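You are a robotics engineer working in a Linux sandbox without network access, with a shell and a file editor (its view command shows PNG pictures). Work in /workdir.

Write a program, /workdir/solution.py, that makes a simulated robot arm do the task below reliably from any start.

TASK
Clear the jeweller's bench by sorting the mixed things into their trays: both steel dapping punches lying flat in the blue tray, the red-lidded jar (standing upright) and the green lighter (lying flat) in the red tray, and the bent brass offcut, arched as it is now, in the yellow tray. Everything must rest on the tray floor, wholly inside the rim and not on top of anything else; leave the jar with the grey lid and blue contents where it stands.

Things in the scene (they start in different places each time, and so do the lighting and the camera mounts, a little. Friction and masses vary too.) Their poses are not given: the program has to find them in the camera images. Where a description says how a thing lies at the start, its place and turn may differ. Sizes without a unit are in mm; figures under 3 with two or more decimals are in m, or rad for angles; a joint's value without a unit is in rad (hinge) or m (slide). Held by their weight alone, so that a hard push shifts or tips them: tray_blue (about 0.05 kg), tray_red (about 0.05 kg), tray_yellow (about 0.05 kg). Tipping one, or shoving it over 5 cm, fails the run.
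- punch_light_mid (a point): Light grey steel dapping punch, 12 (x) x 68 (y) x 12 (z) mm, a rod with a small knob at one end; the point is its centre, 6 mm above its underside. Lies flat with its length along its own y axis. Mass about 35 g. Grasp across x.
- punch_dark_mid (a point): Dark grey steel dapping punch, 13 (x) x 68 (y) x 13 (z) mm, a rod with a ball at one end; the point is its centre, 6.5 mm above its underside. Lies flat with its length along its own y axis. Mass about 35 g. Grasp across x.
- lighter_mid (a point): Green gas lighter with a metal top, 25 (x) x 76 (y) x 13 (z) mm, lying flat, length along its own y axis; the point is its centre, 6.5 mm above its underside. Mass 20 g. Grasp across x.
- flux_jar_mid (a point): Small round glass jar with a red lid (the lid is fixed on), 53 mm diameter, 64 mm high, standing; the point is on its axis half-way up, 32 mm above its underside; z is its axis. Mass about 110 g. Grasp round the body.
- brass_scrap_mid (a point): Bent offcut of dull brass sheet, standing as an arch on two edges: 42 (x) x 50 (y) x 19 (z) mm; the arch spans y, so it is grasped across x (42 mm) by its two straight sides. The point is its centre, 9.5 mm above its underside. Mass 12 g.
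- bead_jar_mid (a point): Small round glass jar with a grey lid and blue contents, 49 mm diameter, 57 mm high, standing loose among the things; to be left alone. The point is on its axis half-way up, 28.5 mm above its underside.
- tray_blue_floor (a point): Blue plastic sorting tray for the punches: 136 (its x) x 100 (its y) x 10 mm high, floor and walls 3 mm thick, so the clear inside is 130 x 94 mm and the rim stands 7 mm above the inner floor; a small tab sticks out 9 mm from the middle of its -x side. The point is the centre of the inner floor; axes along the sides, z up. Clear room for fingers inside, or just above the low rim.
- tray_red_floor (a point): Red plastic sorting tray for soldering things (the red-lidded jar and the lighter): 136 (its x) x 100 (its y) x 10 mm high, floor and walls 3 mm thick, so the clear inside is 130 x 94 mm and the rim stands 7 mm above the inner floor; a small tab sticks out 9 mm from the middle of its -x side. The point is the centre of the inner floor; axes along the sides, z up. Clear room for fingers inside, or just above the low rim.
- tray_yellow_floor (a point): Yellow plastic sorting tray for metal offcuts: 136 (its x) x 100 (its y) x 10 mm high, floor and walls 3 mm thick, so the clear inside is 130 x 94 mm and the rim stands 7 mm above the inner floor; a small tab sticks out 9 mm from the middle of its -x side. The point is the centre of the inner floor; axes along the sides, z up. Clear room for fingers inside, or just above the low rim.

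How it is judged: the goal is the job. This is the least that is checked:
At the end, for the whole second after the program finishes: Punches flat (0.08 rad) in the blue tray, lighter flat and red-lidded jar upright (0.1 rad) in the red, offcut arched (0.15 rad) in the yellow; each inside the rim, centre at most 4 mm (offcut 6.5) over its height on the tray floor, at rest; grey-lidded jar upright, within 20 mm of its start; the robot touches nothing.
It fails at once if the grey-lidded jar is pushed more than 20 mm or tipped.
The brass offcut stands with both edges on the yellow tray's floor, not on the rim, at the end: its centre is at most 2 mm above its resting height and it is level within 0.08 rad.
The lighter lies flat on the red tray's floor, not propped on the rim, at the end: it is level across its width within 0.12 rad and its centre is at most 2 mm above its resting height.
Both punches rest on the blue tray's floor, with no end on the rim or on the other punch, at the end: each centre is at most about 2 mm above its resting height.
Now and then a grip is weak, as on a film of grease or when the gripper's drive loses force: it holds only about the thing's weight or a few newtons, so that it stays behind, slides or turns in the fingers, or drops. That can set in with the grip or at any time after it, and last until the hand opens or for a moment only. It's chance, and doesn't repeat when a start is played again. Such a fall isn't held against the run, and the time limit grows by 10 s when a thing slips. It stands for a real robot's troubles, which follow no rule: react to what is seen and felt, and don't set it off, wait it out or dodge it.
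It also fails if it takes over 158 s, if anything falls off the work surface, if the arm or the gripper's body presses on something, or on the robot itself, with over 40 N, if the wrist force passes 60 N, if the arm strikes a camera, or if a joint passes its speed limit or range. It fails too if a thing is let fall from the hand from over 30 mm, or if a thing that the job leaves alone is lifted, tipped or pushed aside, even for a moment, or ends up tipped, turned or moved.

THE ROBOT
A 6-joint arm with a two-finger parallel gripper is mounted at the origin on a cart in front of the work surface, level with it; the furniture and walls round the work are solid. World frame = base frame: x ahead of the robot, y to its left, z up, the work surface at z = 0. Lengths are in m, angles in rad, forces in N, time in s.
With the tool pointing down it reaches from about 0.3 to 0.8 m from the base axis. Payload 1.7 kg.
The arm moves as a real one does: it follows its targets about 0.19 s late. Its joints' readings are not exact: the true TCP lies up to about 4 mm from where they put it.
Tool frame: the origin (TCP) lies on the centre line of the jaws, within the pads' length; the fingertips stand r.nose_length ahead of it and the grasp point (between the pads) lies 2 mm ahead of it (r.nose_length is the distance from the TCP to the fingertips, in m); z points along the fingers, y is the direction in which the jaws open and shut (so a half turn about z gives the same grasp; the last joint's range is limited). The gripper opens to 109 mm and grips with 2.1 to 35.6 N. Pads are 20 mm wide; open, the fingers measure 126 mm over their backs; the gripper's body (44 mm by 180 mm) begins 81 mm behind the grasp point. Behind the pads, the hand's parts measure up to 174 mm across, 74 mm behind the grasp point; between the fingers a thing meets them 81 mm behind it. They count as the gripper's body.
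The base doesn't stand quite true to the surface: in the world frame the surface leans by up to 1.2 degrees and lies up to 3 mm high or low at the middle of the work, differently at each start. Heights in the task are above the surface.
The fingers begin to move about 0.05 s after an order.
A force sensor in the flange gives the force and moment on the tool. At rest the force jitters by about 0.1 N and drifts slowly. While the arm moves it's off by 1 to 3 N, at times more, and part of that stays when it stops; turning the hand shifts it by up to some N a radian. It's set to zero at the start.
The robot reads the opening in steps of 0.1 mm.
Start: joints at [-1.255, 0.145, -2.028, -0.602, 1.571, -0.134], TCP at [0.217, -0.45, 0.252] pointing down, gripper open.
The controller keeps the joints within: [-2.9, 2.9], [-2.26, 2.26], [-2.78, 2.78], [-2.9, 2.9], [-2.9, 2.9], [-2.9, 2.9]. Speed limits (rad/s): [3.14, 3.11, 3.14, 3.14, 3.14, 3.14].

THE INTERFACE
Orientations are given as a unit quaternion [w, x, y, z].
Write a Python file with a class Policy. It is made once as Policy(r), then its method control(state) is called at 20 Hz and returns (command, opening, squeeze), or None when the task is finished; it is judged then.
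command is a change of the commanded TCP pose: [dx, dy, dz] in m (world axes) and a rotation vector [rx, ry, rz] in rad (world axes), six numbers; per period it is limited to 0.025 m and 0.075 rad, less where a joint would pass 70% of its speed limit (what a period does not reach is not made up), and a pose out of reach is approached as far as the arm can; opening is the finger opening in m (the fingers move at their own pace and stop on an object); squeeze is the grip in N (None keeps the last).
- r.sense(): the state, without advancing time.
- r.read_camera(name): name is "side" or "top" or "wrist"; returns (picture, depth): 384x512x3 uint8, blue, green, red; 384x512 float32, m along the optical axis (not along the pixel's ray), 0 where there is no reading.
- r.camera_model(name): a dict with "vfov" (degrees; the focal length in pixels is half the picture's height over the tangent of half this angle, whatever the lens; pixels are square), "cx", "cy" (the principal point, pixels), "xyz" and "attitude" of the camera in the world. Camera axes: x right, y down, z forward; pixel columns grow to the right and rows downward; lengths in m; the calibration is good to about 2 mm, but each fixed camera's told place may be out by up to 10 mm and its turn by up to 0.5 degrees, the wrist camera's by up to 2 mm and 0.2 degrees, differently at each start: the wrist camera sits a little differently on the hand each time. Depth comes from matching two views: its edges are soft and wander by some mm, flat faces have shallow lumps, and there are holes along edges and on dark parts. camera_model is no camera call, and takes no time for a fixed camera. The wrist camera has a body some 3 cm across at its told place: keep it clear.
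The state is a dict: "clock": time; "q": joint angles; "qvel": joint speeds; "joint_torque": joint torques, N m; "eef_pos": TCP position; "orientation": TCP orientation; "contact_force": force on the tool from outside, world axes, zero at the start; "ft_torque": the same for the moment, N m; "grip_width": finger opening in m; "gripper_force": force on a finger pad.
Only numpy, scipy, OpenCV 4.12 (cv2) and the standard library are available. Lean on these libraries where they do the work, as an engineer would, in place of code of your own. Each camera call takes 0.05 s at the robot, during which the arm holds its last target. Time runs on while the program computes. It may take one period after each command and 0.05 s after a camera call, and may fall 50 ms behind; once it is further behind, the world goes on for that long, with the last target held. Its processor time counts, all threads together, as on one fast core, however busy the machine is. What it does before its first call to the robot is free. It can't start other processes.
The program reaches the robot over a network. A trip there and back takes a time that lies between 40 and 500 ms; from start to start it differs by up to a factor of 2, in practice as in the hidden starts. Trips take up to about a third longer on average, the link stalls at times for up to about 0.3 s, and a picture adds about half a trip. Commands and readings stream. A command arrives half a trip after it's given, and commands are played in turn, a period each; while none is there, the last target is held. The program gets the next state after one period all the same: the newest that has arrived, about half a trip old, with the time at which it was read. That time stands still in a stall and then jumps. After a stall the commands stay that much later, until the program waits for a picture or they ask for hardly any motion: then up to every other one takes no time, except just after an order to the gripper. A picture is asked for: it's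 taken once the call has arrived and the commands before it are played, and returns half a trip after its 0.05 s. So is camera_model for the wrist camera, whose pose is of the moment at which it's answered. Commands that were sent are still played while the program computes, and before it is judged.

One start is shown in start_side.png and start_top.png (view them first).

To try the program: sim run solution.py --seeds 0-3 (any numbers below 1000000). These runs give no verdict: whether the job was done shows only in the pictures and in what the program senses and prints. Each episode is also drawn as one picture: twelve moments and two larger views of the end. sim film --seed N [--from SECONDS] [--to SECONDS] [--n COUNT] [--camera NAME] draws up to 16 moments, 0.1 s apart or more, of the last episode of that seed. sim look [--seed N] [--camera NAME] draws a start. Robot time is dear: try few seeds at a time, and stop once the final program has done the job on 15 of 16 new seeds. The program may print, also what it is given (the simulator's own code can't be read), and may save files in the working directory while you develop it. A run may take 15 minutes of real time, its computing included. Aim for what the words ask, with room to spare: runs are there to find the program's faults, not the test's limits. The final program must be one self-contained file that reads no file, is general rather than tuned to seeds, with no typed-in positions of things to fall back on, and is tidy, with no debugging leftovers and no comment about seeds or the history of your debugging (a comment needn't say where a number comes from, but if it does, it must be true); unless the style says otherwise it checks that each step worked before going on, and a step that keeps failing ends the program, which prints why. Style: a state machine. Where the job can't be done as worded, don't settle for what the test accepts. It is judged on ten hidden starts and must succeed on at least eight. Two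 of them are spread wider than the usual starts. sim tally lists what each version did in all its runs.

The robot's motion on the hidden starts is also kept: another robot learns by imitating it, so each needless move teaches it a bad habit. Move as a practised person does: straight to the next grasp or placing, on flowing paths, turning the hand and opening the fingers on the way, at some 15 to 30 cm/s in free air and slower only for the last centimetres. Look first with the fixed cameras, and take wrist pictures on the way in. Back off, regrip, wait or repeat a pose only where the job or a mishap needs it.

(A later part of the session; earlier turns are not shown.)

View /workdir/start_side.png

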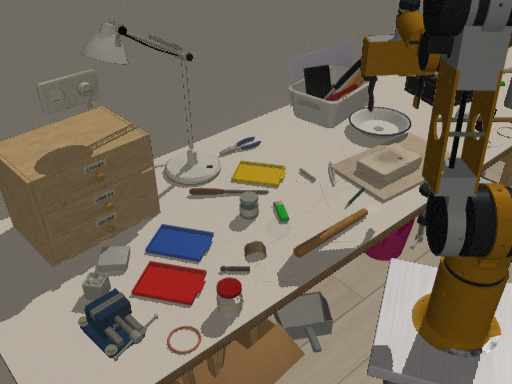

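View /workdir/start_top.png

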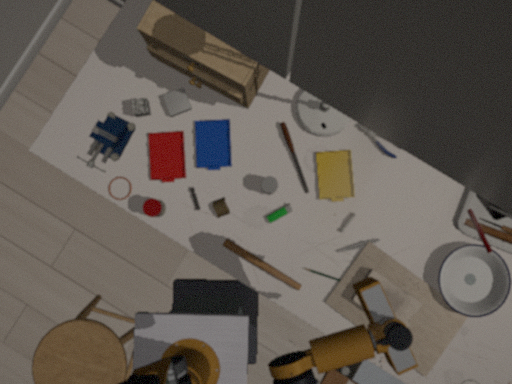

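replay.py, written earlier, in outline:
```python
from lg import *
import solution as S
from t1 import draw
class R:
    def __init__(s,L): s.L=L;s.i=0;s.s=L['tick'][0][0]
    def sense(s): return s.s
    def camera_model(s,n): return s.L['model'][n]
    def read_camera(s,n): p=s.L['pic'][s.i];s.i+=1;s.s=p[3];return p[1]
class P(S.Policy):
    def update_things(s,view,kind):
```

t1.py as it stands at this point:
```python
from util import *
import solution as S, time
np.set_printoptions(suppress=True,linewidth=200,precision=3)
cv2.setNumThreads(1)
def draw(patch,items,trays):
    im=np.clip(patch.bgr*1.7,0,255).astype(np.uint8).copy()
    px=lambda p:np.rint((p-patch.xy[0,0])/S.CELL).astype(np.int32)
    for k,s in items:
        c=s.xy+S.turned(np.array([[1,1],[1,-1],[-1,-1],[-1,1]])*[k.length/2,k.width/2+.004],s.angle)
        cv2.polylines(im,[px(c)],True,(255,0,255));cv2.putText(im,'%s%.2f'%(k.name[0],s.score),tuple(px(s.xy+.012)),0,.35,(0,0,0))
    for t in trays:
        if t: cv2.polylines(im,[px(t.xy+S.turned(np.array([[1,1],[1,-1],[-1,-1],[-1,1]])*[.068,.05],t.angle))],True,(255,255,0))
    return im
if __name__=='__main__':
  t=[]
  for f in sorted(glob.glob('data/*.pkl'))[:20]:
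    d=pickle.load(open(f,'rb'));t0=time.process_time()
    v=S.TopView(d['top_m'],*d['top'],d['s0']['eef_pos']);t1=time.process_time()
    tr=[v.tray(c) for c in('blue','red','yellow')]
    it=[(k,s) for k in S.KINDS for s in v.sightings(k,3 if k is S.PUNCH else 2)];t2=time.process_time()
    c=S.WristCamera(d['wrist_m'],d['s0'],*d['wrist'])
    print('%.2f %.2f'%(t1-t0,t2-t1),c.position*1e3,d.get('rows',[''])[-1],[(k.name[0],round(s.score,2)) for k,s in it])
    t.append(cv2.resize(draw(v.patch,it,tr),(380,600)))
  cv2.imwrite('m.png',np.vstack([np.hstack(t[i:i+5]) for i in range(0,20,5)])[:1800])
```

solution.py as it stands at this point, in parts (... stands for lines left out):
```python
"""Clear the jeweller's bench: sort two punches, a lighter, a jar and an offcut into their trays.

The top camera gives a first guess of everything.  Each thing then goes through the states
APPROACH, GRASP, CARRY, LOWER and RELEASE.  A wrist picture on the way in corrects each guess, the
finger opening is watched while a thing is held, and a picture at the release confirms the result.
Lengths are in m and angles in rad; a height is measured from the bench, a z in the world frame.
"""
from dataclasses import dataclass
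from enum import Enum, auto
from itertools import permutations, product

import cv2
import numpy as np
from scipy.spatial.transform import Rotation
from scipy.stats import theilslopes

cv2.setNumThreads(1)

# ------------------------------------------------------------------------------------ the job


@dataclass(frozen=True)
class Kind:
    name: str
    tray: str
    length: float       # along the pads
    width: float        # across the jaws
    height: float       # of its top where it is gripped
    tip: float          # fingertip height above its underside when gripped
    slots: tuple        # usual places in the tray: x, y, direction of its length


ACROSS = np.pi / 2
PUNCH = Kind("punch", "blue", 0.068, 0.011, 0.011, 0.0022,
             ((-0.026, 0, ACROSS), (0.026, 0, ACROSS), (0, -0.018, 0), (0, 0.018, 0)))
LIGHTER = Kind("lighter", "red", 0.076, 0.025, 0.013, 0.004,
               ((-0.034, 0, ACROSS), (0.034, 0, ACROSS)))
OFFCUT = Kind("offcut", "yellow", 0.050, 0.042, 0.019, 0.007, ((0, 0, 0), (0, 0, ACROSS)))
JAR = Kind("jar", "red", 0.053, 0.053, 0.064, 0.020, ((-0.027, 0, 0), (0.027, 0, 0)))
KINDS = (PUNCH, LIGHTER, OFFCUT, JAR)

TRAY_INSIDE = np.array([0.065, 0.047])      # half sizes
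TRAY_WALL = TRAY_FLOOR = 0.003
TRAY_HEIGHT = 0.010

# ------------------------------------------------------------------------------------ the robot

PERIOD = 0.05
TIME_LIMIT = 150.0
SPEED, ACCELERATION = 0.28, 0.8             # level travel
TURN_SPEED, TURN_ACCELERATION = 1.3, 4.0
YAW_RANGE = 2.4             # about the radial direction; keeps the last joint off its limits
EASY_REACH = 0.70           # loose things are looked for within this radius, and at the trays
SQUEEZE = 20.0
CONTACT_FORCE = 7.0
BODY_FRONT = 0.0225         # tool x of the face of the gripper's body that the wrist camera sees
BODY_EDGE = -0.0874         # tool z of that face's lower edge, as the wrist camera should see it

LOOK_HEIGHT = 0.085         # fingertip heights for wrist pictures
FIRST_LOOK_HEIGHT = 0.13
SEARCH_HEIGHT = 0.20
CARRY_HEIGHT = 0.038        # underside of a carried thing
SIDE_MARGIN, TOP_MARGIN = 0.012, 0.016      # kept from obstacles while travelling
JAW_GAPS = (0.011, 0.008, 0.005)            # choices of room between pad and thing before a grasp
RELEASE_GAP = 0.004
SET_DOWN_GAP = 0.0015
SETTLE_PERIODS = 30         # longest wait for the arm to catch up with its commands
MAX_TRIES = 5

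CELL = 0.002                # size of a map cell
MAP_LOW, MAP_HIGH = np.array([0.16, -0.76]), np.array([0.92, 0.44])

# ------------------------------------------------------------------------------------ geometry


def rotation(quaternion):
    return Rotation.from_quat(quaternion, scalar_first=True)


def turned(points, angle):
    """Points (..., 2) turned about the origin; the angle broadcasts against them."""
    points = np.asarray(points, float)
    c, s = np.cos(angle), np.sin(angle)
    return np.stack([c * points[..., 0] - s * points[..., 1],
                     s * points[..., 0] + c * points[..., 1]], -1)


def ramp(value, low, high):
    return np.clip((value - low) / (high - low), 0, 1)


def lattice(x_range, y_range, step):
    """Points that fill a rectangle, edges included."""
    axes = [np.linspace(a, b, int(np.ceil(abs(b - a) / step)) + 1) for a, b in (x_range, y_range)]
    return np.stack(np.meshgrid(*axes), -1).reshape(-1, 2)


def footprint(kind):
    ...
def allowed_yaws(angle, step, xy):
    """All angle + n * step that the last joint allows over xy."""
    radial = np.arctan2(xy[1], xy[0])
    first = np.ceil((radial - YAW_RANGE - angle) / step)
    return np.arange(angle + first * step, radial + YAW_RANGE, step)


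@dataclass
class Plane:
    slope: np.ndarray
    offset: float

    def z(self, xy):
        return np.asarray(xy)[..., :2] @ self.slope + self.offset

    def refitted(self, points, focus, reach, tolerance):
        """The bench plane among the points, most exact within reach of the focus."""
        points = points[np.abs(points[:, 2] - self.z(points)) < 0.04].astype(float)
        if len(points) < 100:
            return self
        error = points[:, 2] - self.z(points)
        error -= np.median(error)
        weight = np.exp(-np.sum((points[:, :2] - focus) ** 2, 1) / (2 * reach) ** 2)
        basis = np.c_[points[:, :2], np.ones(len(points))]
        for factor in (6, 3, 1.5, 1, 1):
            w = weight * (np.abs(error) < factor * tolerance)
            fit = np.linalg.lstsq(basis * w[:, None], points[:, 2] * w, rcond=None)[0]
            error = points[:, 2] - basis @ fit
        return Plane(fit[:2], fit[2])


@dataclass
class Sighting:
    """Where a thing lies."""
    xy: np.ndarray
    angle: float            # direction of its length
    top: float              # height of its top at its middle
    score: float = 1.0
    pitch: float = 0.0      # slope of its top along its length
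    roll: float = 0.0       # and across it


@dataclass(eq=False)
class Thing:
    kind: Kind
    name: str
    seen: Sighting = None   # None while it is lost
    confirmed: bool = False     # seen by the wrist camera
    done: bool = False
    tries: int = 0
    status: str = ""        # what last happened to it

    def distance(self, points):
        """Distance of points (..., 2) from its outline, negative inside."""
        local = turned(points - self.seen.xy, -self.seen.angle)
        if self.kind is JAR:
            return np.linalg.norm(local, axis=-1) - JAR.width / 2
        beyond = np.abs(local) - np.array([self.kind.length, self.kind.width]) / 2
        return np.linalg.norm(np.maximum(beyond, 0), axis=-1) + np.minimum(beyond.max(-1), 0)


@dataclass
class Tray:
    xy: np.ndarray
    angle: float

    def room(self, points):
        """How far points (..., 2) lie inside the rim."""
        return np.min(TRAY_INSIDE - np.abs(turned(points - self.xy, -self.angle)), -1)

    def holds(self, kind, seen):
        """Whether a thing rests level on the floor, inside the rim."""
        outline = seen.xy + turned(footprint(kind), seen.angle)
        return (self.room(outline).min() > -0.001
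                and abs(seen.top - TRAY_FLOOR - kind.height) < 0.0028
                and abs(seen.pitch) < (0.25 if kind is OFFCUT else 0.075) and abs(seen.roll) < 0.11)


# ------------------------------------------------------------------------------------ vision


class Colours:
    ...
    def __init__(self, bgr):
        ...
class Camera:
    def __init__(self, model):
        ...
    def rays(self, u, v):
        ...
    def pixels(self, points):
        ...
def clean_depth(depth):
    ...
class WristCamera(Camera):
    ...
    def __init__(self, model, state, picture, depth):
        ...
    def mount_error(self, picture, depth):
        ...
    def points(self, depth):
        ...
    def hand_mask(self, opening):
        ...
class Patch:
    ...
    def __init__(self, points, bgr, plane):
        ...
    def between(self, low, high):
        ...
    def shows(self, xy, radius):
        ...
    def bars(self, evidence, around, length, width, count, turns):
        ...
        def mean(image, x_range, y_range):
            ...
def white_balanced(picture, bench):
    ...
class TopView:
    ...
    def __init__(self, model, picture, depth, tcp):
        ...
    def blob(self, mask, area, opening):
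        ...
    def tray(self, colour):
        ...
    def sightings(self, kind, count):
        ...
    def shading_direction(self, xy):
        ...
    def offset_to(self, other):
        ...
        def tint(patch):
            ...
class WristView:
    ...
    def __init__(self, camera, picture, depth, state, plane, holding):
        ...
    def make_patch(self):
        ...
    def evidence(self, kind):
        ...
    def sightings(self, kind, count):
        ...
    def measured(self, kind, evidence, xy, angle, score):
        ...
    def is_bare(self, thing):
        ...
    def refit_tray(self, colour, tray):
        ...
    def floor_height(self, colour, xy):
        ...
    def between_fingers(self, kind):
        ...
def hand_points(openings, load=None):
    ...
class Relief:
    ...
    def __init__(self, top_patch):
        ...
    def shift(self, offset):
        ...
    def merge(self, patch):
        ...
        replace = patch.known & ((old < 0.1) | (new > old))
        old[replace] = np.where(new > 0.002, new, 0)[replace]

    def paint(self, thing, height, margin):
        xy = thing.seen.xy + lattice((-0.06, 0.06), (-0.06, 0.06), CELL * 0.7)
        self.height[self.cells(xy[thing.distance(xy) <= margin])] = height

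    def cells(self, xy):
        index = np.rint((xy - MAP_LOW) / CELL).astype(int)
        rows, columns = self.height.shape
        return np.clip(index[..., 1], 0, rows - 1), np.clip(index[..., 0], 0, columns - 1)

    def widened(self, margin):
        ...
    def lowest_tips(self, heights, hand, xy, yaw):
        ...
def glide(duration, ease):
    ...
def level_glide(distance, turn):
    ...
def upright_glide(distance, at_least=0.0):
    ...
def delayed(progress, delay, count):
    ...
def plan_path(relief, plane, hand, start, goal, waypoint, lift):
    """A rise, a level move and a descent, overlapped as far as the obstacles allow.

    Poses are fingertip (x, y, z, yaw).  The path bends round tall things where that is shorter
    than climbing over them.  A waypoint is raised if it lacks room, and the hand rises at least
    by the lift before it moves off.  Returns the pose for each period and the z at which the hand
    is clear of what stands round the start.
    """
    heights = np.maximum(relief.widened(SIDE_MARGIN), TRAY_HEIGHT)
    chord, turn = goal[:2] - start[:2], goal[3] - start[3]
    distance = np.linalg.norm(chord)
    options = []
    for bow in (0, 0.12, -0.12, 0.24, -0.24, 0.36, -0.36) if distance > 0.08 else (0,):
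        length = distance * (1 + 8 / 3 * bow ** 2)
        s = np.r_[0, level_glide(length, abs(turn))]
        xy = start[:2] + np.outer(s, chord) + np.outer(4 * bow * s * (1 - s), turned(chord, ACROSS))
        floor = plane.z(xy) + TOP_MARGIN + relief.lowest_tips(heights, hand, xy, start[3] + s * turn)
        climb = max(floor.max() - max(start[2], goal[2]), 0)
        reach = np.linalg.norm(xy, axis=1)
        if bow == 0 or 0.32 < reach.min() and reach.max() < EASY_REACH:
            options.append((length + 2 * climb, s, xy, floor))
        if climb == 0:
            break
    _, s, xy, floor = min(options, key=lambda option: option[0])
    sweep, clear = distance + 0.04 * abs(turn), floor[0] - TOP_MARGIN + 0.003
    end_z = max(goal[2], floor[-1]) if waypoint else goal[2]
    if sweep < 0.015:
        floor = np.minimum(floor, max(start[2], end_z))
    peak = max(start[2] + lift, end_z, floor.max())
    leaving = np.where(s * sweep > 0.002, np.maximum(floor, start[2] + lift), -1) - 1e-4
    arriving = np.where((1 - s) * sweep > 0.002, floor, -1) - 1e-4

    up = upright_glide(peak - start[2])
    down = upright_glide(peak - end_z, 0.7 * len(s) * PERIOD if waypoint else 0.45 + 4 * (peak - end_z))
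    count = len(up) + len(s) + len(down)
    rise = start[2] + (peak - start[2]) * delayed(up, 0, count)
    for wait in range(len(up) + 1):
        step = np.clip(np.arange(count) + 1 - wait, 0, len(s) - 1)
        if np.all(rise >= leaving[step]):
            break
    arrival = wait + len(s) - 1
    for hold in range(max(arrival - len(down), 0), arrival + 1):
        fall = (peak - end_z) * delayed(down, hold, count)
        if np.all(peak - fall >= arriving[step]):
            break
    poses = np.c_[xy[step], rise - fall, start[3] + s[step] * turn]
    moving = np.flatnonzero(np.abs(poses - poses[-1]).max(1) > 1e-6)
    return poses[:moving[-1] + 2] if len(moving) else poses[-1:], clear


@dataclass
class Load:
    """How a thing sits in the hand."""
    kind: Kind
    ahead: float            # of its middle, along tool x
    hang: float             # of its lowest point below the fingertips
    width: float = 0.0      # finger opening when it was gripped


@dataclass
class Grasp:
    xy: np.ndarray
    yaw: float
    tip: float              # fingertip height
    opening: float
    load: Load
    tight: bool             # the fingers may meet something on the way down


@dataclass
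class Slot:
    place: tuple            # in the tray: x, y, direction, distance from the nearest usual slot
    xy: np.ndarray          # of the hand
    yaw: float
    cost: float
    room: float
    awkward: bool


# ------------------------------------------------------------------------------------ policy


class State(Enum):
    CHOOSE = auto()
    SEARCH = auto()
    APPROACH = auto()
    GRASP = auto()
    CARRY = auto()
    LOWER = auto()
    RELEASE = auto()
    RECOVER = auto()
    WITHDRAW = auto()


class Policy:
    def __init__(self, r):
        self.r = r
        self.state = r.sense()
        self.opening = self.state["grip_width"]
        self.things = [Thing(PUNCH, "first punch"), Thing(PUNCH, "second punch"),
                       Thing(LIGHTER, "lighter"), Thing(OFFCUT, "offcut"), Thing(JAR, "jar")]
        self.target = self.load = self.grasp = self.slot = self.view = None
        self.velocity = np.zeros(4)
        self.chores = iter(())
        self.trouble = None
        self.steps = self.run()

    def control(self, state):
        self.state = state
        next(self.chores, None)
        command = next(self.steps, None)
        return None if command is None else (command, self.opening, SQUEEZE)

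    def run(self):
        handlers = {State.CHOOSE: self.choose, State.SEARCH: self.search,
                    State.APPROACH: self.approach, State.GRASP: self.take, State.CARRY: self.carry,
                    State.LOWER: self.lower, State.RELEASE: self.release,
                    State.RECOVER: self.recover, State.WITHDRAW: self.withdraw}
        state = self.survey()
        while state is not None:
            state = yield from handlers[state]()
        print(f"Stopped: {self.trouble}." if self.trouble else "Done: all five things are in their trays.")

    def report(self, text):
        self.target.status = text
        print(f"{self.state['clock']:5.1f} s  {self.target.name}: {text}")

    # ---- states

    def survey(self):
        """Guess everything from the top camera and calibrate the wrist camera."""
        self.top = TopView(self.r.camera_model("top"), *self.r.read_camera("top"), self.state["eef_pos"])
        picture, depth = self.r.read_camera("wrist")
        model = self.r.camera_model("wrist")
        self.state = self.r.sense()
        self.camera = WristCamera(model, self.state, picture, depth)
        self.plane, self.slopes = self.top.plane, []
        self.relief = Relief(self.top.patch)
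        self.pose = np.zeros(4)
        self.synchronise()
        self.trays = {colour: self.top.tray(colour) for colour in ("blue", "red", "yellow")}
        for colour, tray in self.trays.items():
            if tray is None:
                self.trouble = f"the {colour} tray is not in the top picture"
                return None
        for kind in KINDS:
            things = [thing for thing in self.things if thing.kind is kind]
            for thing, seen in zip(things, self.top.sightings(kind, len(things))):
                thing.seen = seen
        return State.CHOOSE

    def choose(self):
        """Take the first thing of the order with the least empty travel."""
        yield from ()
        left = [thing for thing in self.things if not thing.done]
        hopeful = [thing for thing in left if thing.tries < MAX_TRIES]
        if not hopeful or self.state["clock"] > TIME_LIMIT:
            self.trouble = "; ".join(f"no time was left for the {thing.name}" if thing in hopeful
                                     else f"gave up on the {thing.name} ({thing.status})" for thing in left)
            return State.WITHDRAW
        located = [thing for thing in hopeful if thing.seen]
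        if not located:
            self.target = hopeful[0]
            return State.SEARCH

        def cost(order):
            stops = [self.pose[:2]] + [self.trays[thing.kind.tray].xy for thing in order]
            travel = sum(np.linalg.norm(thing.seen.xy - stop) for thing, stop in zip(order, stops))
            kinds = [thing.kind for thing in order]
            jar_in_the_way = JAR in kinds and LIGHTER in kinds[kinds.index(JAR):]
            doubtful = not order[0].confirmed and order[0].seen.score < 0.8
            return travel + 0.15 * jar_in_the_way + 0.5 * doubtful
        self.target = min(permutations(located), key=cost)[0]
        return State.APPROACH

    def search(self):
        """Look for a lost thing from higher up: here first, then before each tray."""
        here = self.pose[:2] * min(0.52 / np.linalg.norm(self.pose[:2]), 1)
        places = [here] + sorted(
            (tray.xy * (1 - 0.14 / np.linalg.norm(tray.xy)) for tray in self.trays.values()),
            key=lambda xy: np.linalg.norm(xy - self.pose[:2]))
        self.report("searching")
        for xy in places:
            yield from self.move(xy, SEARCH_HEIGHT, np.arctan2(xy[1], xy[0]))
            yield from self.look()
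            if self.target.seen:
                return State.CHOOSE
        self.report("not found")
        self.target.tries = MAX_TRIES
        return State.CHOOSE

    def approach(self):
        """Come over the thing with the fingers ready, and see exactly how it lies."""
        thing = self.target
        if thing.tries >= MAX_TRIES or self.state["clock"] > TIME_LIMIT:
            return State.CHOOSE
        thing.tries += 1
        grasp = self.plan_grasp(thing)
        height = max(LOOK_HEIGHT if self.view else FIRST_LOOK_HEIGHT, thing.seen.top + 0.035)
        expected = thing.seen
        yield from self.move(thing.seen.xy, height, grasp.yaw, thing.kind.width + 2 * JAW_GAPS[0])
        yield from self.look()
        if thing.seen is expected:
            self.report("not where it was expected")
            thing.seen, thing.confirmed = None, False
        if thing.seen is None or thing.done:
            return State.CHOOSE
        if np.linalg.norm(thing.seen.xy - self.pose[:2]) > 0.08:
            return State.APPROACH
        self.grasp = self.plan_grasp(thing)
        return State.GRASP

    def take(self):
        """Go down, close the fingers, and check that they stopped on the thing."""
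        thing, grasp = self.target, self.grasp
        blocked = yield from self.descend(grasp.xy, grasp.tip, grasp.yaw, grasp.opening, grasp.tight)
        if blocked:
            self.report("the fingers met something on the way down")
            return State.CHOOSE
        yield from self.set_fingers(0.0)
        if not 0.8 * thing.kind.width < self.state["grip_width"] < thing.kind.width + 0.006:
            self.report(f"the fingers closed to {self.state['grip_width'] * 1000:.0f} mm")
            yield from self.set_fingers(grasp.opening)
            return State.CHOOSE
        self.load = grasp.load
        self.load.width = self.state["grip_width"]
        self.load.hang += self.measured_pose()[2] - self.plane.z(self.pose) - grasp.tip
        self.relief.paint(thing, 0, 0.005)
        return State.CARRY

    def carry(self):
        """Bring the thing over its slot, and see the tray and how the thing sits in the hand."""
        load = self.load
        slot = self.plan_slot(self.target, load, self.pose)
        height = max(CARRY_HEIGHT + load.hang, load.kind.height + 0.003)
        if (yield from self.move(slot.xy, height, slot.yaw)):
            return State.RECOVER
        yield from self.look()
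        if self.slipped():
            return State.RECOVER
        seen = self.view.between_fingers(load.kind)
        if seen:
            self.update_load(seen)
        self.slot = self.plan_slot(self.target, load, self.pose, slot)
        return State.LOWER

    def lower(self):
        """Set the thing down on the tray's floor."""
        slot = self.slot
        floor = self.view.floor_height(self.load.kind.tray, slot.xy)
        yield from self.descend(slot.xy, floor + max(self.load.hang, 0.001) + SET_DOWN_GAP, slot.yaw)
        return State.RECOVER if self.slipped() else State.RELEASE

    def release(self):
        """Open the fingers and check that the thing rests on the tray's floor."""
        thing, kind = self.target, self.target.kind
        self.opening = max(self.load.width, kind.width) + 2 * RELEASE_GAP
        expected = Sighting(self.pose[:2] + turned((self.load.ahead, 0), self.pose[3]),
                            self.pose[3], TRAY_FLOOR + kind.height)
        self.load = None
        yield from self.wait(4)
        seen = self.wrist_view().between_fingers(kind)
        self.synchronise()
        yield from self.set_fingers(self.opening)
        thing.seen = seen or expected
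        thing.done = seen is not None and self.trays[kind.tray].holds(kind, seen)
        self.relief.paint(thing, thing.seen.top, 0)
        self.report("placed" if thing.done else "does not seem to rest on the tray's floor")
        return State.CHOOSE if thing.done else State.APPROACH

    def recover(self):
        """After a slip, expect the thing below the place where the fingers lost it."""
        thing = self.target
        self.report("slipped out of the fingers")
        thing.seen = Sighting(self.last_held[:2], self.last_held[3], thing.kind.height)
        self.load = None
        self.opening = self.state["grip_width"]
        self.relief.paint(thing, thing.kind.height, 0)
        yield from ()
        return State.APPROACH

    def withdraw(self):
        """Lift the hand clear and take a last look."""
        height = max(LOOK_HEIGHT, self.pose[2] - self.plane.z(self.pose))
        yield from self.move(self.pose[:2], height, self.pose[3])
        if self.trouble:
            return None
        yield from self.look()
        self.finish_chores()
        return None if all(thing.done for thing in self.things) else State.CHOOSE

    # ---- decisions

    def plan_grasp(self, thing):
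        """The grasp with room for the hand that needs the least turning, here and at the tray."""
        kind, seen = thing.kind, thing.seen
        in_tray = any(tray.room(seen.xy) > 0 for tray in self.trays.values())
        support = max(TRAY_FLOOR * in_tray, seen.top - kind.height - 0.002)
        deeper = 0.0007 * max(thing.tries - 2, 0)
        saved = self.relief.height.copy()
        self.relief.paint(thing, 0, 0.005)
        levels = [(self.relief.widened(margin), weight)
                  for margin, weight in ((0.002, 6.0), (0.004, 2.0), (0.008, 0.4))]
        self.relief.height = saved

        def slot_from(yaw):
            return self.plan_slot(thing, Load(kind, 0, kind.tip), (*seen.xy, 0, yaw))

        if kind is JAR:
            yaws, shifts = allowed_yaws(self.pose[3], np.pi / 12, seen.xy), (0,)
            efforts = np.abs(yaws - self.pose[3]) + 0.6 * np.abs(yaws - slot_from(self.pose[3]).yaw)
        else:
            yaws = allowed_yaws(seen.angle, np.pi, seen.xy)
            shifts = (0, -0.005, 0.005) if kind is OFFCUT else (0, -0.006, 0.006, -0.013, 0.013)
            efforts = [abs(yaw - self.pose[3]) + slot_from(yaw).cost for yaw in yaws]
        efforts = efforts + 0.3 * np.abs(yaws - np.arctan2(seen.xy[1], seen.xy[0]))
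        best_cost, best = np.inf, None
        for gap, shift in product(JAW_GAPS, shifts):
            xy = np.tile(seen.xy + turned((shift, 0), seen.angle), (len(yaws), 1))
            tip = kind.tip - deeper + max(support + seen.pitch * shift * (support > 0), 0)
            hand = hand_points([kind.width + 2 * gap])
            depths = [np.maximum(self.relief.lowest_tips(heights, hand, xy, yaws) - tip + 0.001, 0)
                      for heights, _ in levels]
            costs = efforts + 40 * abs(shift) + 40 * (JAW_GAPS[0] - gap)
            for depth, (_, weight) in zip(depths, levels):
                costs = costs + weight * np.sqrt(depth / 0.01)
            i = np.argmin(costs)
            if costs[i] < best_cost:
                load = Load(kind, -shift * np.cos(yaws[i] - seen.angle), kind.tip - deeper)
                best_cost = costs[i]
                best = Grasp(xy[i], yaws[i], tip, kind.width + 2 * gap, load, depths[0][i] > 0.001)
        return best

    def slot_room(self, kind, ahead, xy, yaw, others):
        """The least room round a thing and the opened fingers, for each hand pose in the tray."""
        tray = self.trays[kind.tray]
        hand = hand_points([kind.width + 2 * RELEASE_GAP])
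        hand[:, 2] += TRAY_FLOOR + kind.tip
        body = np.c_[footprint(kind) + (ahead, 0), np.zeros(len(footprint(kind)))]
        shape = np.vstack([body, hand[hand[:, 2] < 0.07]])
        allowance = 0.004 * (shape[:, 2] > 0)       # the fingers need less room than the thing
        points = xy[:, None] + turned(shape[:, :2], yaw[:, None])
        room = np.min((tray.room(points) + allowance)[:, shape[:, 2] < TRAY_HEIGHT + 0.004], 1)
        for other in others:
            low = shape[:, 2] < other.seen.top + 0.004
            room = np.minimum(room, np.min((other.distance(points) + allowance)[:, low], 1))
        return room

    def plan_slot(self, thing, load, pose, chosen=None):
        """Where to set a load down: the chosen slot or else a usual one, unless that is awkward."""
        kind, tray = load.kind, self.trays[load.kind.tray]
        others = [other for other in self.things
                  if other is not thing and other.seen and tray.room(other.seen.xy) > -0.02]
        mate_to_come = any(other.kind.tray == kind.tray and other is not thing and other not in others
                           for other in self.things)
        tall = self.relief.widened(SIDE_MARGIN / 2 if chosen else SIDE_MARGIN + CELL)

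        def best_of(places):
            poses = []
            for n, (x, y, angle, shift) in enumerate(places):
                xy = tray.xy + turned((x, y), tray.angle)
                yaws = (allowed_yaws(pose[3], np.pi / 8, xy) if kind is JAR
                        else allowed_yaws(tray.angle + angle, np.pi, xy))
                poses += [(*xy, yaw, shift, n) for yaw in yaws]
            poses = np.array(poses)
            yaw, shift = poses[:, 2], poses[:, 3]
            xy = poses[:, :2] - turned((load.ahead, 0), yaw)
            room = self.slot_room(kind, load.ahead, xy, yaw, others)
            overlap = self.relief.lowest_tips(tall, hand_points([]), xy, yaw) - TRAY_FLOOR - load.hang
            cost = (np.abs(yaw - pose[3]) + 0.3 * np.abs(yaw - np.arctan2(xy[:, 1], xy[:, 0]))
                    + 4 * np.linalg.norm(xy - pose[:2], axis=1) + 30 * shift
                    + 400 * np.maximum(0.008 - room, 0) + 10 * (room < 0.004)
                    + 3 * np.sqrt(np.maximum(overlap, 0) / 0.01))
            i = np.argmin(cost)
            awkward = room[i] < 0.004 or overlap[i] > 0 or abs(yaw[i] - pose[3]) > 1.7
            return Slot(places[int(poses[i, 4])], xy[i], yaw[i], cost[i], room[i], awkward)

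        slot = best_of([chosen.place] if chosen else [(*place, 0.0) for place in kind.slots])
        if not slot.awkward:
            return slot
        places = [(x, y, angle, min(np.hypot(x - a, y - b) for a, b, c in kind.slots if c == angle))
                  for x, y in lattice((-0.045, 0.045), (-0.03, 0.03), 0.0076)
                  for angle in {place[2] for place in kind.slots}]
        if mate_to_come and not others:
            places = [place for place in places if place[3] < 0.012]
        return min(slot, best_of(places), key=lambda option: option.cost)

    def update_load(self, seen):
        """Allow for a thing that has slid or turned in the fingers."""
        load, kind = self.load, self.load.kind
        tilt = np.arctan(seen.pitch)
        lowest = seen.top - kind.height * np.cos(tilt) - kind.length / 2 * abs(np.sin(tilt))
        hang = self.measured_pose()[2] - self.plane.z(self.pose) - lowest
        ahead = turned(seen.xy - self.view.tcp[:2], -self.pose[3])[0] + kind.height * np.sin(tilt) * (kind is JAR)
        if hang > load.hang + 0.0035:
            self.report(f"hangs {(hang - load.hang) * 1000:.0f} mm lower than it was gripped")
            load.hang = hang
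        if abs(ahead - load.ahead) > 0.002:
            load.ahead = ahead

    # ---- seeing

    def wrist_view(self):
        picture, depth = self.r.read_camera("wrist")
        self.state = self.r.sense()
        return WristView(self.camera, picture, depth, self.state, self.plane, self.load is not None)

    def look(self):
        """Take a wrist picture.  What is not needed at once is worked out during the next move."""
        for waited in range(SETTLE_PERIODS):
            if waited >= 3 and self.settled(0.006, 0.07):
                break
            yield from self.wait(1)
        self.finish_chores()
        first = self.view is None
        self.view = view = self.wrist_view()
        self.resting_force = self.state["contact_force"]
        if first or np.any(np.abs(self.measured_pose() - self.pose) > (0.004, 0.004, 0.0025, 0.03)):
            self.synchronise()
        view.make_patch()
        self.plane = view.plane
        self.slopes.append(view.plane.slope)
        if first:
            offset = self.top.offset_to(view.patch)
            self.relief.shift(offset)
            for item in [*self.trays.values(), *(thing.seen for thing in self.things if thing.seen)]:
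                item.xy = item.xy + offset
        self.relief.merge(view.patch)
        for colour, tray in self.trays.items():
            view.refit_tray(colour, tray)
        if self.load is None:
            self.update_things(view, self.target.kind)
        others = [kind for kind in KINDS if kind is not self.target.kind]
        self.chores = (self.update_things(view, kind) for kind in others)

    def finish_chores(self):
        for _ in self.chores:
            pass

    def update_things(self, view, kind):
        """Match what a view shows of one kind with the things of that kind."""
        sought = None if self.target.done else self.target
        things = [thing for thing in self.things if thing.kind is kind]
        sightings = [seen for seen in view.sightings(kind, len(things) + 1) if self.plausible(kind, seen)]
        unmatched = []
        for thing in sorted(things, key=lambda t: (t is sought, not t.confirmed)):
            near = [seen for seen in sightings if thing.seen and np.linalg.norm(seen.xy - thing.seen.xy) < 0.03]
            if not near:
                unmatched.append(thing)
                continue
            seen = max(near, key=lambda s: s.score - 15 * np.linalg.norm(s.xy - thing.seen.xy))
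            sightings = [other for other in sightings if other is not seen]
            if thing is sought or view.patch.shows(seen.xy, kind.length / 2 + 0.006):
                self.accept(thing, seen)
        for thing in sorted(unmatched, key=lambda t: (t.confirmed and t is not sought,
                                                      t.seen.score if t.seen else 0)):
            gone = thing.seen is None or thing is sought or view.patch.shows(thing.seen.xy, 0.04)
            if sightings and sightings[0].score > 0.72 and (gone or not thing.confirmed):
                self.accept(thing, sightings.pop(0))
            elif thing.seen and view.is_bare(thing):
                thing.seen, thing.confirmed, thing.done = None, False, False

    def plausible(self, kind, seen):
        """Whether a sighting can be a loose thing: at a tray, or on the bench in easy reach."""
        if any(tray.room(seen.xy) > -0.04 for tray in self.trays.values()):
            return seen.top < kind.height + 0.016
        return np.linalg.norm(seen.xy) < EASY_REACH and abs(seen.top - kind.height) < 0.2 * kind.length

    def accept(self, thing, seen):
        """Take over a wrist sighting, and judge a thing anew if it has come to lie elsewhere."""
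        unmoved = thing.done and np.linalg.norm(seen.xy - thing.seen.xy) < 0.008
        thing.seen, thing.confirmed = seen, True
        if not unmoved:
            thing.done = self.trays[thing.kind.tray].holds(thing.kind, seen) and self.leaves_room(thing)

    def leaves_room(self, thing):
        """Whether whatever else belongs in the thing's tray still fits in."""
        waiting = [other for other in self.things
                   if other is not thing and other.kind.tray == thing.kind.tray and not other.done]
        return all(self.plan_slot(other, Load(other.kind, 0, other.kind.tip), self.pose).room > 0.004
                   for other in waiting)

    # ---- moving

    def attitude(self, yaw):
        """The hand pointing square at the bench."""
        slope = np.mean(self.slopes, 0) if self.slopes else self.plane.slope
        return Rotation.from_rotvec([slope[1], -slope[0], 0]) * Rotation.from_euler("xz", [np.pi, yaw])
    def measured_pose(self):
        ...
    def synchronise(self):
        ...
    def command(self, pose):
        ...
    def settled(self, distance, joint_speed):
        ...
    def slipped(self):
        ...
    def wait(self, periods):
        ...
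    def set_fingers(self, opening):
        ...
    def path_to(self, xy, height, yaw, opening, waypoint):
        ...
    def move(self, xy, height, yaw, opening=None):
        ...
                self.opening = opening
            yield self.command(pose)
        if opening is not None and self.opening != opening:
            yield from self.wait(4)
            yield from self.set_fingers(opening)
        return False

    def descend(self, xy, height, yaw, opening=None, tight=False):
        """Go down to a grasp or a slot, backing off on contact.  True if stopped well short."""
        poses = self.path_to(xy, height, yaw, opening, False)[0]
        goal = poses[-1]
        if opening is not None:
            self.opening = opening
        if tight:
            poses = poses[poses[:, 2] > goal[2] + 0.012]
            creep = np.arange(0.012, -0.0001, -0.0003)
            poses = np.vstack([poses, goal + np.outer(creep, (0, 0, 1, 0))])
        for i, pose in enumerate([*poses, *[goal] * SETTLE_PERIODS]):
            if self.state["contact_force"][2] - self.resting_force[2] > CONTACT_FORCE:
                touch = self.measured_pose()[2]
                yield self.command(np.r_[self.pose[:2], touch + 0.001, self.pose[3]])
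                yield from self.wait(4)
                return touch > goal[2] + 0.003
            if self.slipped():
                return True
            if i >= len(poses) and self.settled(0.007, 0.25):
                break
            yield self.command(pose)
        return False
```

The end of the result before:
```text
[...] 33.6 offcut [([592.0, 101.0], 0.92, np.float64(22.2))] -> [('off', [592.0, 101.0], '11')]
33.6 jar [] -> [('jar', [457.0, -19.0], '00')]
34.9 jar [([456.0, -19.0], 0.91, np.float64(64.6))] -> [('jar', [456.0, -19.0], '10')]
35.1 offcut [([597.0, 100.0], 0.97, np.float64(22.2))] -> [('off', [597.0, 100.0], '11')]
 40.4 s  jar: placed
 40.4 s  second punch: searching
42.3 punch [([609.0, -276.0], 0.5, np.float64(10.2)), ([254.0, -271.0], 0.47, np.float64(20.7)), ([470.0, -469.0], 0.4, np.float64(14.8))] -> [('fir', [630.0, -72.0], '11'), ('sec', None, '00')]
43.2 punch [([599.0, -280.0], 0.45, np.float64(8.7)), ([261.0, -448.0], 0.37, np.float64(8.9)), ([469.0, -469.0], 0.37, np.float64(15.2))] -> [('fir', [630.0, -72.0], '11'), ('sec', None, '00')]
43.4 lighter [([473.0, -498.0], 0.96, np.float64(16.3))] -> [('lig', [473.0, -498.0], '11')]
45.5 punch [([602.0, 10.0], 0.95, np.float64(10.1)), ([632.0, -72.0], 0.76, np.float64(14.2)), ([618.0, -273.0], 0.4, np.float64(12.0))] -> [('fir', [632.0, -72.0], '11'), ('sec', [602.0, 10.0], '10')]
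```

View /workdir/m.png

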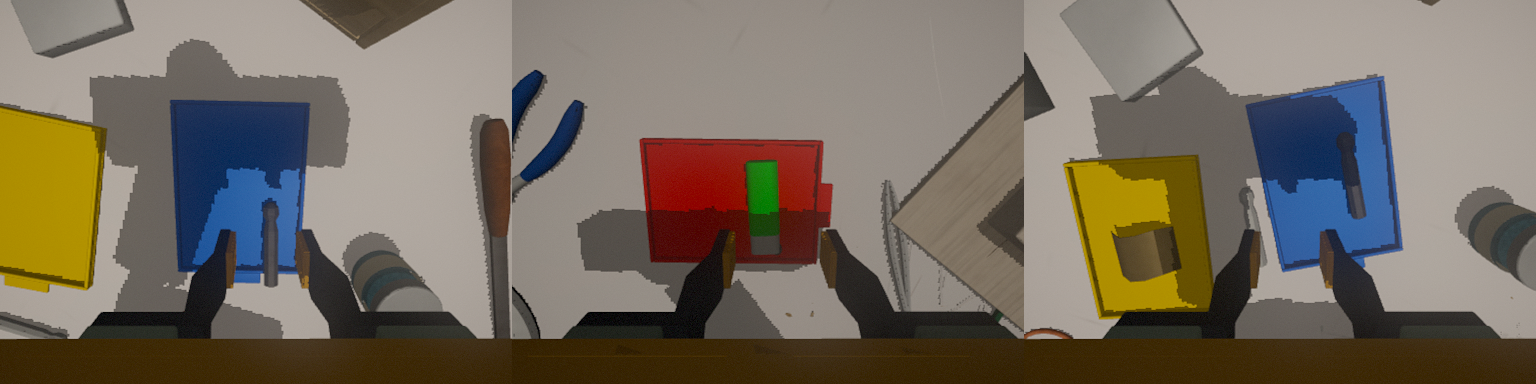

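```bash
cd /workdir; cat > ed9.py <<'E'
s=open('solution.py').read()
def rep(a,b):
    global s
    assert a in s,a
    s=s.replace(a,b)
rep("SQUEEZE = 20.0","SQUEEZE = 15.0")
a=s.index("    # ---- decisions"); b=s.index("    def update_load")
s=s[:a]+'''    # ---- decisions

    def plan_grasp(self, thing):
        """The grasp with room for the hand that needs the least turning, here and at the tray."""
        kind, seen = thing.kind, thing.seen
        in_tray = any(tray.room(seen.xy) > 0 for tray in self.trays.values())
        support = max(TRAY_FLOOR * in_tray, seen.top - kind.height - 0.002)
        depth = kind.tip - 0.0007 * max(thing.tries - 2, 0)     # deeper after repeated failures
        around = deepcopy(self.relief)
        around.paint(thing, 0, 0.005)
        for tray in self.trays.values():
            around.paint_rim(tray)
        levels = [(around.widened(margin), weight)
                  for margin, weight in ((0, 10.0), (0.002, 5.0), (0.004, 2.0), (0.008, 0.4))]

        def slot_from(yaw):
            return self.plan_slot(thing, Load(kind, 0, kind.tip), np.r_[seen.xy, 0, yaw])

        if kind is JAR:
            yaws, alongs = allowed_yaws(self.pose[3], np.pi / 12, seen.xy), (0,)
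            efforts = 0.6 * np.abs(yaws - slot_from(self.pose[3]).yaw)
        else:
            yaws = allowed_yaws(seen.angle, np.pi, seen.xy)
            alongs = (0, -0.005, 0.005) if kind is OFFCUT else (0, -0.006, 0.006, -0.013, 0.013)
            efforts = np.array([slot_from(yaw).cost for yaw in yaws])
        efforts += np.abs(yaws - self.pose[3]) + 0.3 * np.abs(yaws - np.arctan2(seen.xy[1], seen.xy[0]))

        best_cost, best = np.inf, None
        for (gap, aside), along in product(JAW_SETTINGS, alongs):
            opening = kind.width + 2 * gap
            xy = seen.xy + turned((along, 0), seen.angle) + turned((0, aside), yaws)
            tip = depth + max(support + seen.pitch * along * (support > 0), 0)
            hand = hand_points([opening, kind.width])
            overlaps = [np.maximum(around.lowest_tips(heights, hand, xy, yaws) + 0.001 - tip, 0)
                        for heights, _ in levels]
            costs = efforts + 40 * (abs(along) + WIDE_GAP - gap) + 150 * abs(aside)
            costs += sum(weight * np.sqrt(overlap / 0.01) for overlap, (_, weight) in zip(overlaps, levels))
            i = np.argmin(costs)
            if costs[i] < best_cost:
                load = Load(kind, -along * np.cos(yaws[i] - seen.angle), depth)
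                best_cost, best = costs[i], Grasp(xy[i], yaws[i], tip, opening, load, overlaps[1][i])
        return best

    def plan_slot(self, thing, load, pose, chosen=None):
        """Where to set a load down, coming from a pose, so that its tray-mate still fits in too."""
        kind, tray = load.kind, self.trays[load.kind.tray]
        planner = SlotPlanner(tray, self.relief)
        others = [other for other in self.things
                  if other is not thing and other.seen and tray.room(other.seen.xy) > -0.02]
        mates = [other for other in self.things
                 if other is not thing and other.kind.tray == kind.tray and not other.done]
        if chosen:
            slot = planner.ranked(load, pose, [chosen.place], others)[0]
            if slot.fits:
                return slot
        usual = planner.ranked(load, pose, kind.slots, others)
        if mates and not others:
            slots = chain(usual, planner.ranked(load, pose, shifted_slots(kind), others))
            return next((slot for slot in slots if slot.fits and planner.has_room(
                mates[0].kind, [Thing(kind, thing.name, slot.sighting)])), usual[0])
        if usual[0].fits and abs(usual[0].yaw - pose[3]) < 1.7:
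            return usual[0]
        return planner.ranked(load, pose, all_slots(kind), others)[0]

'''+s[b:]
a=s.index("@dataclass\nclass Slot:"); b=s.index("# ------------------------------------------------------------------------------------ policy")
s=s[:a]+'''@dataclass
class Slot:
    place: tuple            # in the tray: x, y, direction of the thing's length
    sighting: Sighting      # how the thing will lie
    xy: np.ndarray          # of the hand
    yaw: float
    cost: float
    fits: bool              # the thing, the fingers and the hand's body all have room
    blocked: bool           # the hand's body would strike something


def shifted_slots(kind):
    return [(x + shift, y, angle) for x, y, angle in kind.slots for shift in (-0.018, -0.009, 0.009, 0.018)]


def all_slots(kind):
    angles = {angle for _, _, angle in kind.slots}
    grid = lattice((-0.045, 0.045), (-0.03, 0.03), 0.0076)
    return [*kind.slots, *((x, y, angle) for (x, y), angle in product(grid, angles))]


class SlotPlanner:
    """Weighs places in one tray against the rim, what lies there and the furniture round it."""

    def __init__(self, tray, relief):
        self.tray, self.relief = tray, relief
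        self.levels = [relief.widened(margin) for margin in (0, SIDE_MARGIN / 2, SIDE_MARGIN + CELL)]

    def room(self, load, xy, yaw, others):
        """The least room round the load and the opened fingers, for each pose of the hand."""
        hand = hand_points([load.kind.width + 2 * RELEASE_GAP], load)
        heights = hand[:, 2] + load.hang + TRAY_FLOOR
        shape, heights = hand[heights < 0.075, :2], heights[heights < 0.075]
        allowance = 0.004 * (heights > TRAY_FLOOR + 1e-6)       # the fingers need less than the load
        points = xy[:, None] + turned(shape, yaw[:, None])
        low = heights < TRAY_HEIGHT + 0.004
        room = np.min(self.tray.room(points[:, low]) + allowance[low], 1)
        for other in others:
            low = heights < other.seen.top + 0.004
            room = np.minimum(room, np.min(other.distance(points[:, low]) + allowance[low], 1))
        return room

    def ranked(self, load, pose, places, others):
        """The places as slots, each with its best yaw, cheapest first."""
        kind, tray = load.kind, self.tray
        table = np.array(places, float)
        spots = tray.xy + turned(table[:, :2], tray.angle)
        yaws = [allowed_yaws(pose[3], np.pi / 8, spot) if kind is JAR
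                else allowed_yaws(tray.angle + angle, np.pi, spot) for spot, angle in zip(spots, table[:, 2])]
        index, yaw = np.repeat(np.arange(len(places)), [len(y) for y in yaws]), np.concatenate(yaws)
        xy = spots[index] - turned((load.ahead, 0), yaw)
        room = self.room(load, xy, yaw, others)
        blocked, close, near = (self.relief.lowest_tips(heights, hand_points([]), xy, yaw) > TRAY_FLOOR + load.hang
                                for heights in self.levels)
        unusual = np.linalg.norm((table[:, None] - kind.slots)[..., :2], axis=-1).min(1)[index]
        fits = (room > 0.004) & ~close
        cost = (np.abs(yaw - pose[3]) + 0.3 * np.abs(yaw - np.arctan2(xy[:, 1], xy[:, 0]))
                + 4 * np.linalg.norm(xy - pose[:2], axis=1) + 30 * unusual
                + 400 * np.maximum(0.008 - room, 0) + 1.5 * near + 10 * ~fits + 20 * blocked)
        order = np.argsort(cost)
        order = order[np.sort(np.unique(index[order], return_index=True)[1])]
        return [Slot(places[index[i]], Sighting(spots[index[i]], yaw[i], TRAY_FLOOR + kind.height),
                     xy[i], yaw[i], cost[i], fits[i], blocked[i]) for i in order]

    def has_room(self, kind, others):
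        load, pose = Load(kind, 0, kind.tip), np.r_[self.tray.xy, 0, self.tray.angle]
        return any(self.ranked(load, pose, places, others)[0].fits for places in (kind.slots, all_slots(kind)))


'''+s[b:]
a=s.index("    def leaves_room"); b=s.index("    # ---- moving")
s=s[:a]+'''    def leaves_room(self, thing):
        """Whether whatever else belongs in the thing's tray still fits in."""
        planner = SlotPlanner(self.trays[thing.kind.tray], self.relief)
        return all(planner.has_room(other.kind, [thing]) for other in self.things
                   if other is not thing and other.kind.tray == thing.kind.tray and not other.done)

'''+s[b:]
rep("from dataclasses import","from copy import deepcopy\nfrom dataclasses import")
rep("import permutations, product","import chain, permutations, product")
rep('''JAW_GAPS = (0.011, 0.008, 0.005)            # choices of room between pad and thing before a grasp
''','''WIDE_GAP = 0.011            # usual room between a pad and the thing before a grasp
JAW_SETTINGS = ((WIDE_GAP, 0), (0.008, 0), (0.005, 0), (0.005, -0.003), (0.005, 0.003))     # gap, shift aside
''')
rep("JAW_GAPS[0]","WIDE_GAP")
rep("    tight: bool             # the fingers may meet something on the way down","    doubt: float            # the last part of the way down, where the fingers may meet something")
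rep("grasp.opening, grasp.tight)","grasp.opening, grasp.doubt)")
rep("opening=None, tight=False):","opening=None, doubt=0.0):")
rep('''        poses = self.path_to(xy, height, yaw, opening, False)[0]
        goal = poses[-1]
        if opening is not None:
            self.opening = opening
        if tight:
            poses = poses[poses[:, 2] > goal[2] + 0.012]
            creep = np.arange(0.012, -0.0001, -0.0003)
            poses = np.vstack([poses, goal + np.outer(creep, (0, 0, 1, 0))])
''','''        creep = np.arange(doubt + 0.001, 0, -CREEP_SPEED * PERIOD) if doubt > 0.001 else np.zeros(1)
        poses = self.path_to(xy, height + creep[0], yaw, opening, False)[0]
        poses = np.vstack([poses, poses[-1] + np.outer(creep[1:] - creep[0], (0, 0, 1, 0))])
        goal = poses[-1]
        if opening is not None:
            self.opening = opening
''')
rep("TURN_SPEED, TURN_ACC","CREEP_SPEED = 0.004                         # where a touch is expected: the arm is stiff\nTURN_SPEED, TURN_ACC") 
rep('''    def cells(self, xy):''','''    def paint_rim(self, tray):
        half = TRAY_INSIDE + TRAY_WALL
        local = lattice((-half[0], half[0]), (-half[1], half[1]), CELL * 0.7)
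        cells = self.cells(tray.xy + turned(local[np.any(np.abs(local) > TRAY_INSIDE, 1)], tray.angle))
        self.height[cells] = np.maximum(self.height[cells], TRAY_HEIGHT)

    def cells(self, xy):''')
rep('''        self.slot = self.plan_slot(self.target, load, self.pose, slot)
''','''        self.slot = self.plan_slot(self.target, load, self.pose, slot)
        if self.slot.blocked:
            self.trouble = f"the hand has no room to set the {self.target.name} down in its tray"
            return None
''')
rep('''        height = max(LOOK_HEIGHT if self.view else FIRST_LOOK_HEIGHT, thing.seen.top + 0.035)
''','''        unsure = self.view is None or thing.tries > 1
        height = max(WIDE_LOOK_HEIGHT if unsure else LOOK_HEIGHT, thing.seen.top + 0.035)
''')
rep("FIRST_LOOK_HEIGHT = 0.13","WIDE_LOOK_HEIGHT = 0.13     # from here the fingers hide nothing near the place below them")
rep('''        if thing.seen is expected:
            self.report("not where it was expected")
            thing.seen, thing.confirmed = None, False
        if thing.seen is None or thing.done:
            return State.CHOOSE
''','''        if thing.seen is None or thing.seen is expected:
            self.report("not where it was expected")
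            thing.seen, thing.confirmed = None, False
            return State.SEARCH if thing.tries > 1 else State.CHOOSE
        if thing.done:
            self.report("already rests in its tray")
            return State.CHOOSE
''')
open('solution.py','w').write(s)
E
python3 ed9.py; grep -n "CREEP_SPEED\|TURN_SPEED" solution.py | head; cat > z7.py <<'E'
from replay import *
import time
# slot feasibility on every stored start, with the trays also pushed towards the furniture
for f in sorted(glob.glob('data/*.pkl')):
    d=pickle.load(open(f,'rb'));v=S.TopView(d['top_m'],*d['top'],d['s0']['eef_pos'])
    p=S.Policy.__new__(S.Policy);p.relief=S.Relief(v.patch);trs=[v.tray(c) for c in('blue','red','yellow')];out=[];tm=0
    tr0=min(trs,key=lambda t:np.linalg.norm(t.xy-[.73,-.11]))
    for push in (0,.02):
      tr=S.Tray(tr0.xy+[push,0],tr0.angle);p.trays={c:tr for c in('blue','red','yellow')};o=''
      for pair in((S.PUNCH,S.PUNCH),(S.LIGHTER,S.JAR),(S.JAR,S.LIGHTER),(S.OFFCUT,)):
        p.things=[S.Thing(k,'x') for k in pair]
        for t in p.things:
            t0=time.process_time();s=p.plan_slot(t,S.Load(t.kind,0,t.kind.tip),np.array([.45,-.2,0,0.]));tm=max(tm,time.process_time()-t0);t.seen=s.sighting;t.done=True
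            o+='B' if s.blocked else 'y' if s.fits else 'n'
        o+=' '
      out.append(o)
    print(tr0.xy*1e3,out,'%.2f'%tm)
E
OMP_NUM_THREADS=1 OPENBLAS_NUM_THREADS=1 python3 z7.py
```

```text
52:CREEP_SPEED = 0.004                         # where a touch is expected: the arm is stiff
53:TURN_SPEED, TURN_ACCELERATION = 1.3, 4.0
630:    cruise = max(distance / SPEED, turn / TURN_SPEED)
632:               min(np.sqrt(turn / TURN_ACCELERATION), TURN_SPEED / TURN_ACCELERATION), 0.1)
1245:        creep = np.arange(doubt + 0.001, 0, -CREEP_SPEED * PERIOD) if doubt > 0.001 else np.zeros(1)
[605.139 -60.533] ['yy yy yy y ', 'yy yy yy y '] 0.04
[616.323 -33.167] ['yy yy yy y ', 'yy yy yy y '] 0.02
[638.208 -86.895] ['yy yy yy y ', 'yy yy yn y '] 0.09
[620.765 -77.832] ['yy yy yy y ', 'yy yy yy y '] 0.03
[625. -60.] ['yy yy yy y ', 'yy yy yn y '] 0.10
[ 591.2 -104.4] ['yy yy yy y ', 'yy yy yy y '] 0.03
[ 606.706 -122.878] ['yy yy yy y ', 'yy yy yy y '] 0.03
[619.465 -55.041] ['yy yy yy y ', 'yy yy yy y '] 0.03
[ 621.433 -111.11 ] ['yy yy yy y ', 'yy yy yy y '] 0.03
[627.851 -36.635] ['yy yy yy y ', 'yy yy yy y '] 0.03
[630.121 -19.035] ['yy yy yy y ', 'yy yy yy y '] 0.03
[ 587. -114.] ['yy yy yy y ', 'yy yy yy y '] 0.04
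[637.088 -77.42 ] ['yy yy yy y ', 'yy yy yn y '] 0.12
[515.191 -65.375] ['yy yy yy y ', 'yy yy yy y '] 0.02
[640. -61.] ['yy yy yn y ', 'yy yy yn y '] 0.12
[650.015 -59.859] ['yy yy yy y ', 'yy yn yn y '] 0.07
[613. -92.] ['yy yy yy y ', 'yy yy yy y '] 0.03
[ 625.488 -110.347] ['yy yy yy y ', 'yy yy yn y '] 0.07
[ 574.565 -127.659] ['yy yy yy y ', 'yy yy yy y '] 0.02
[643. -61.] ['yy yy yy y ', 'yy yy yn y '] 0.08
```

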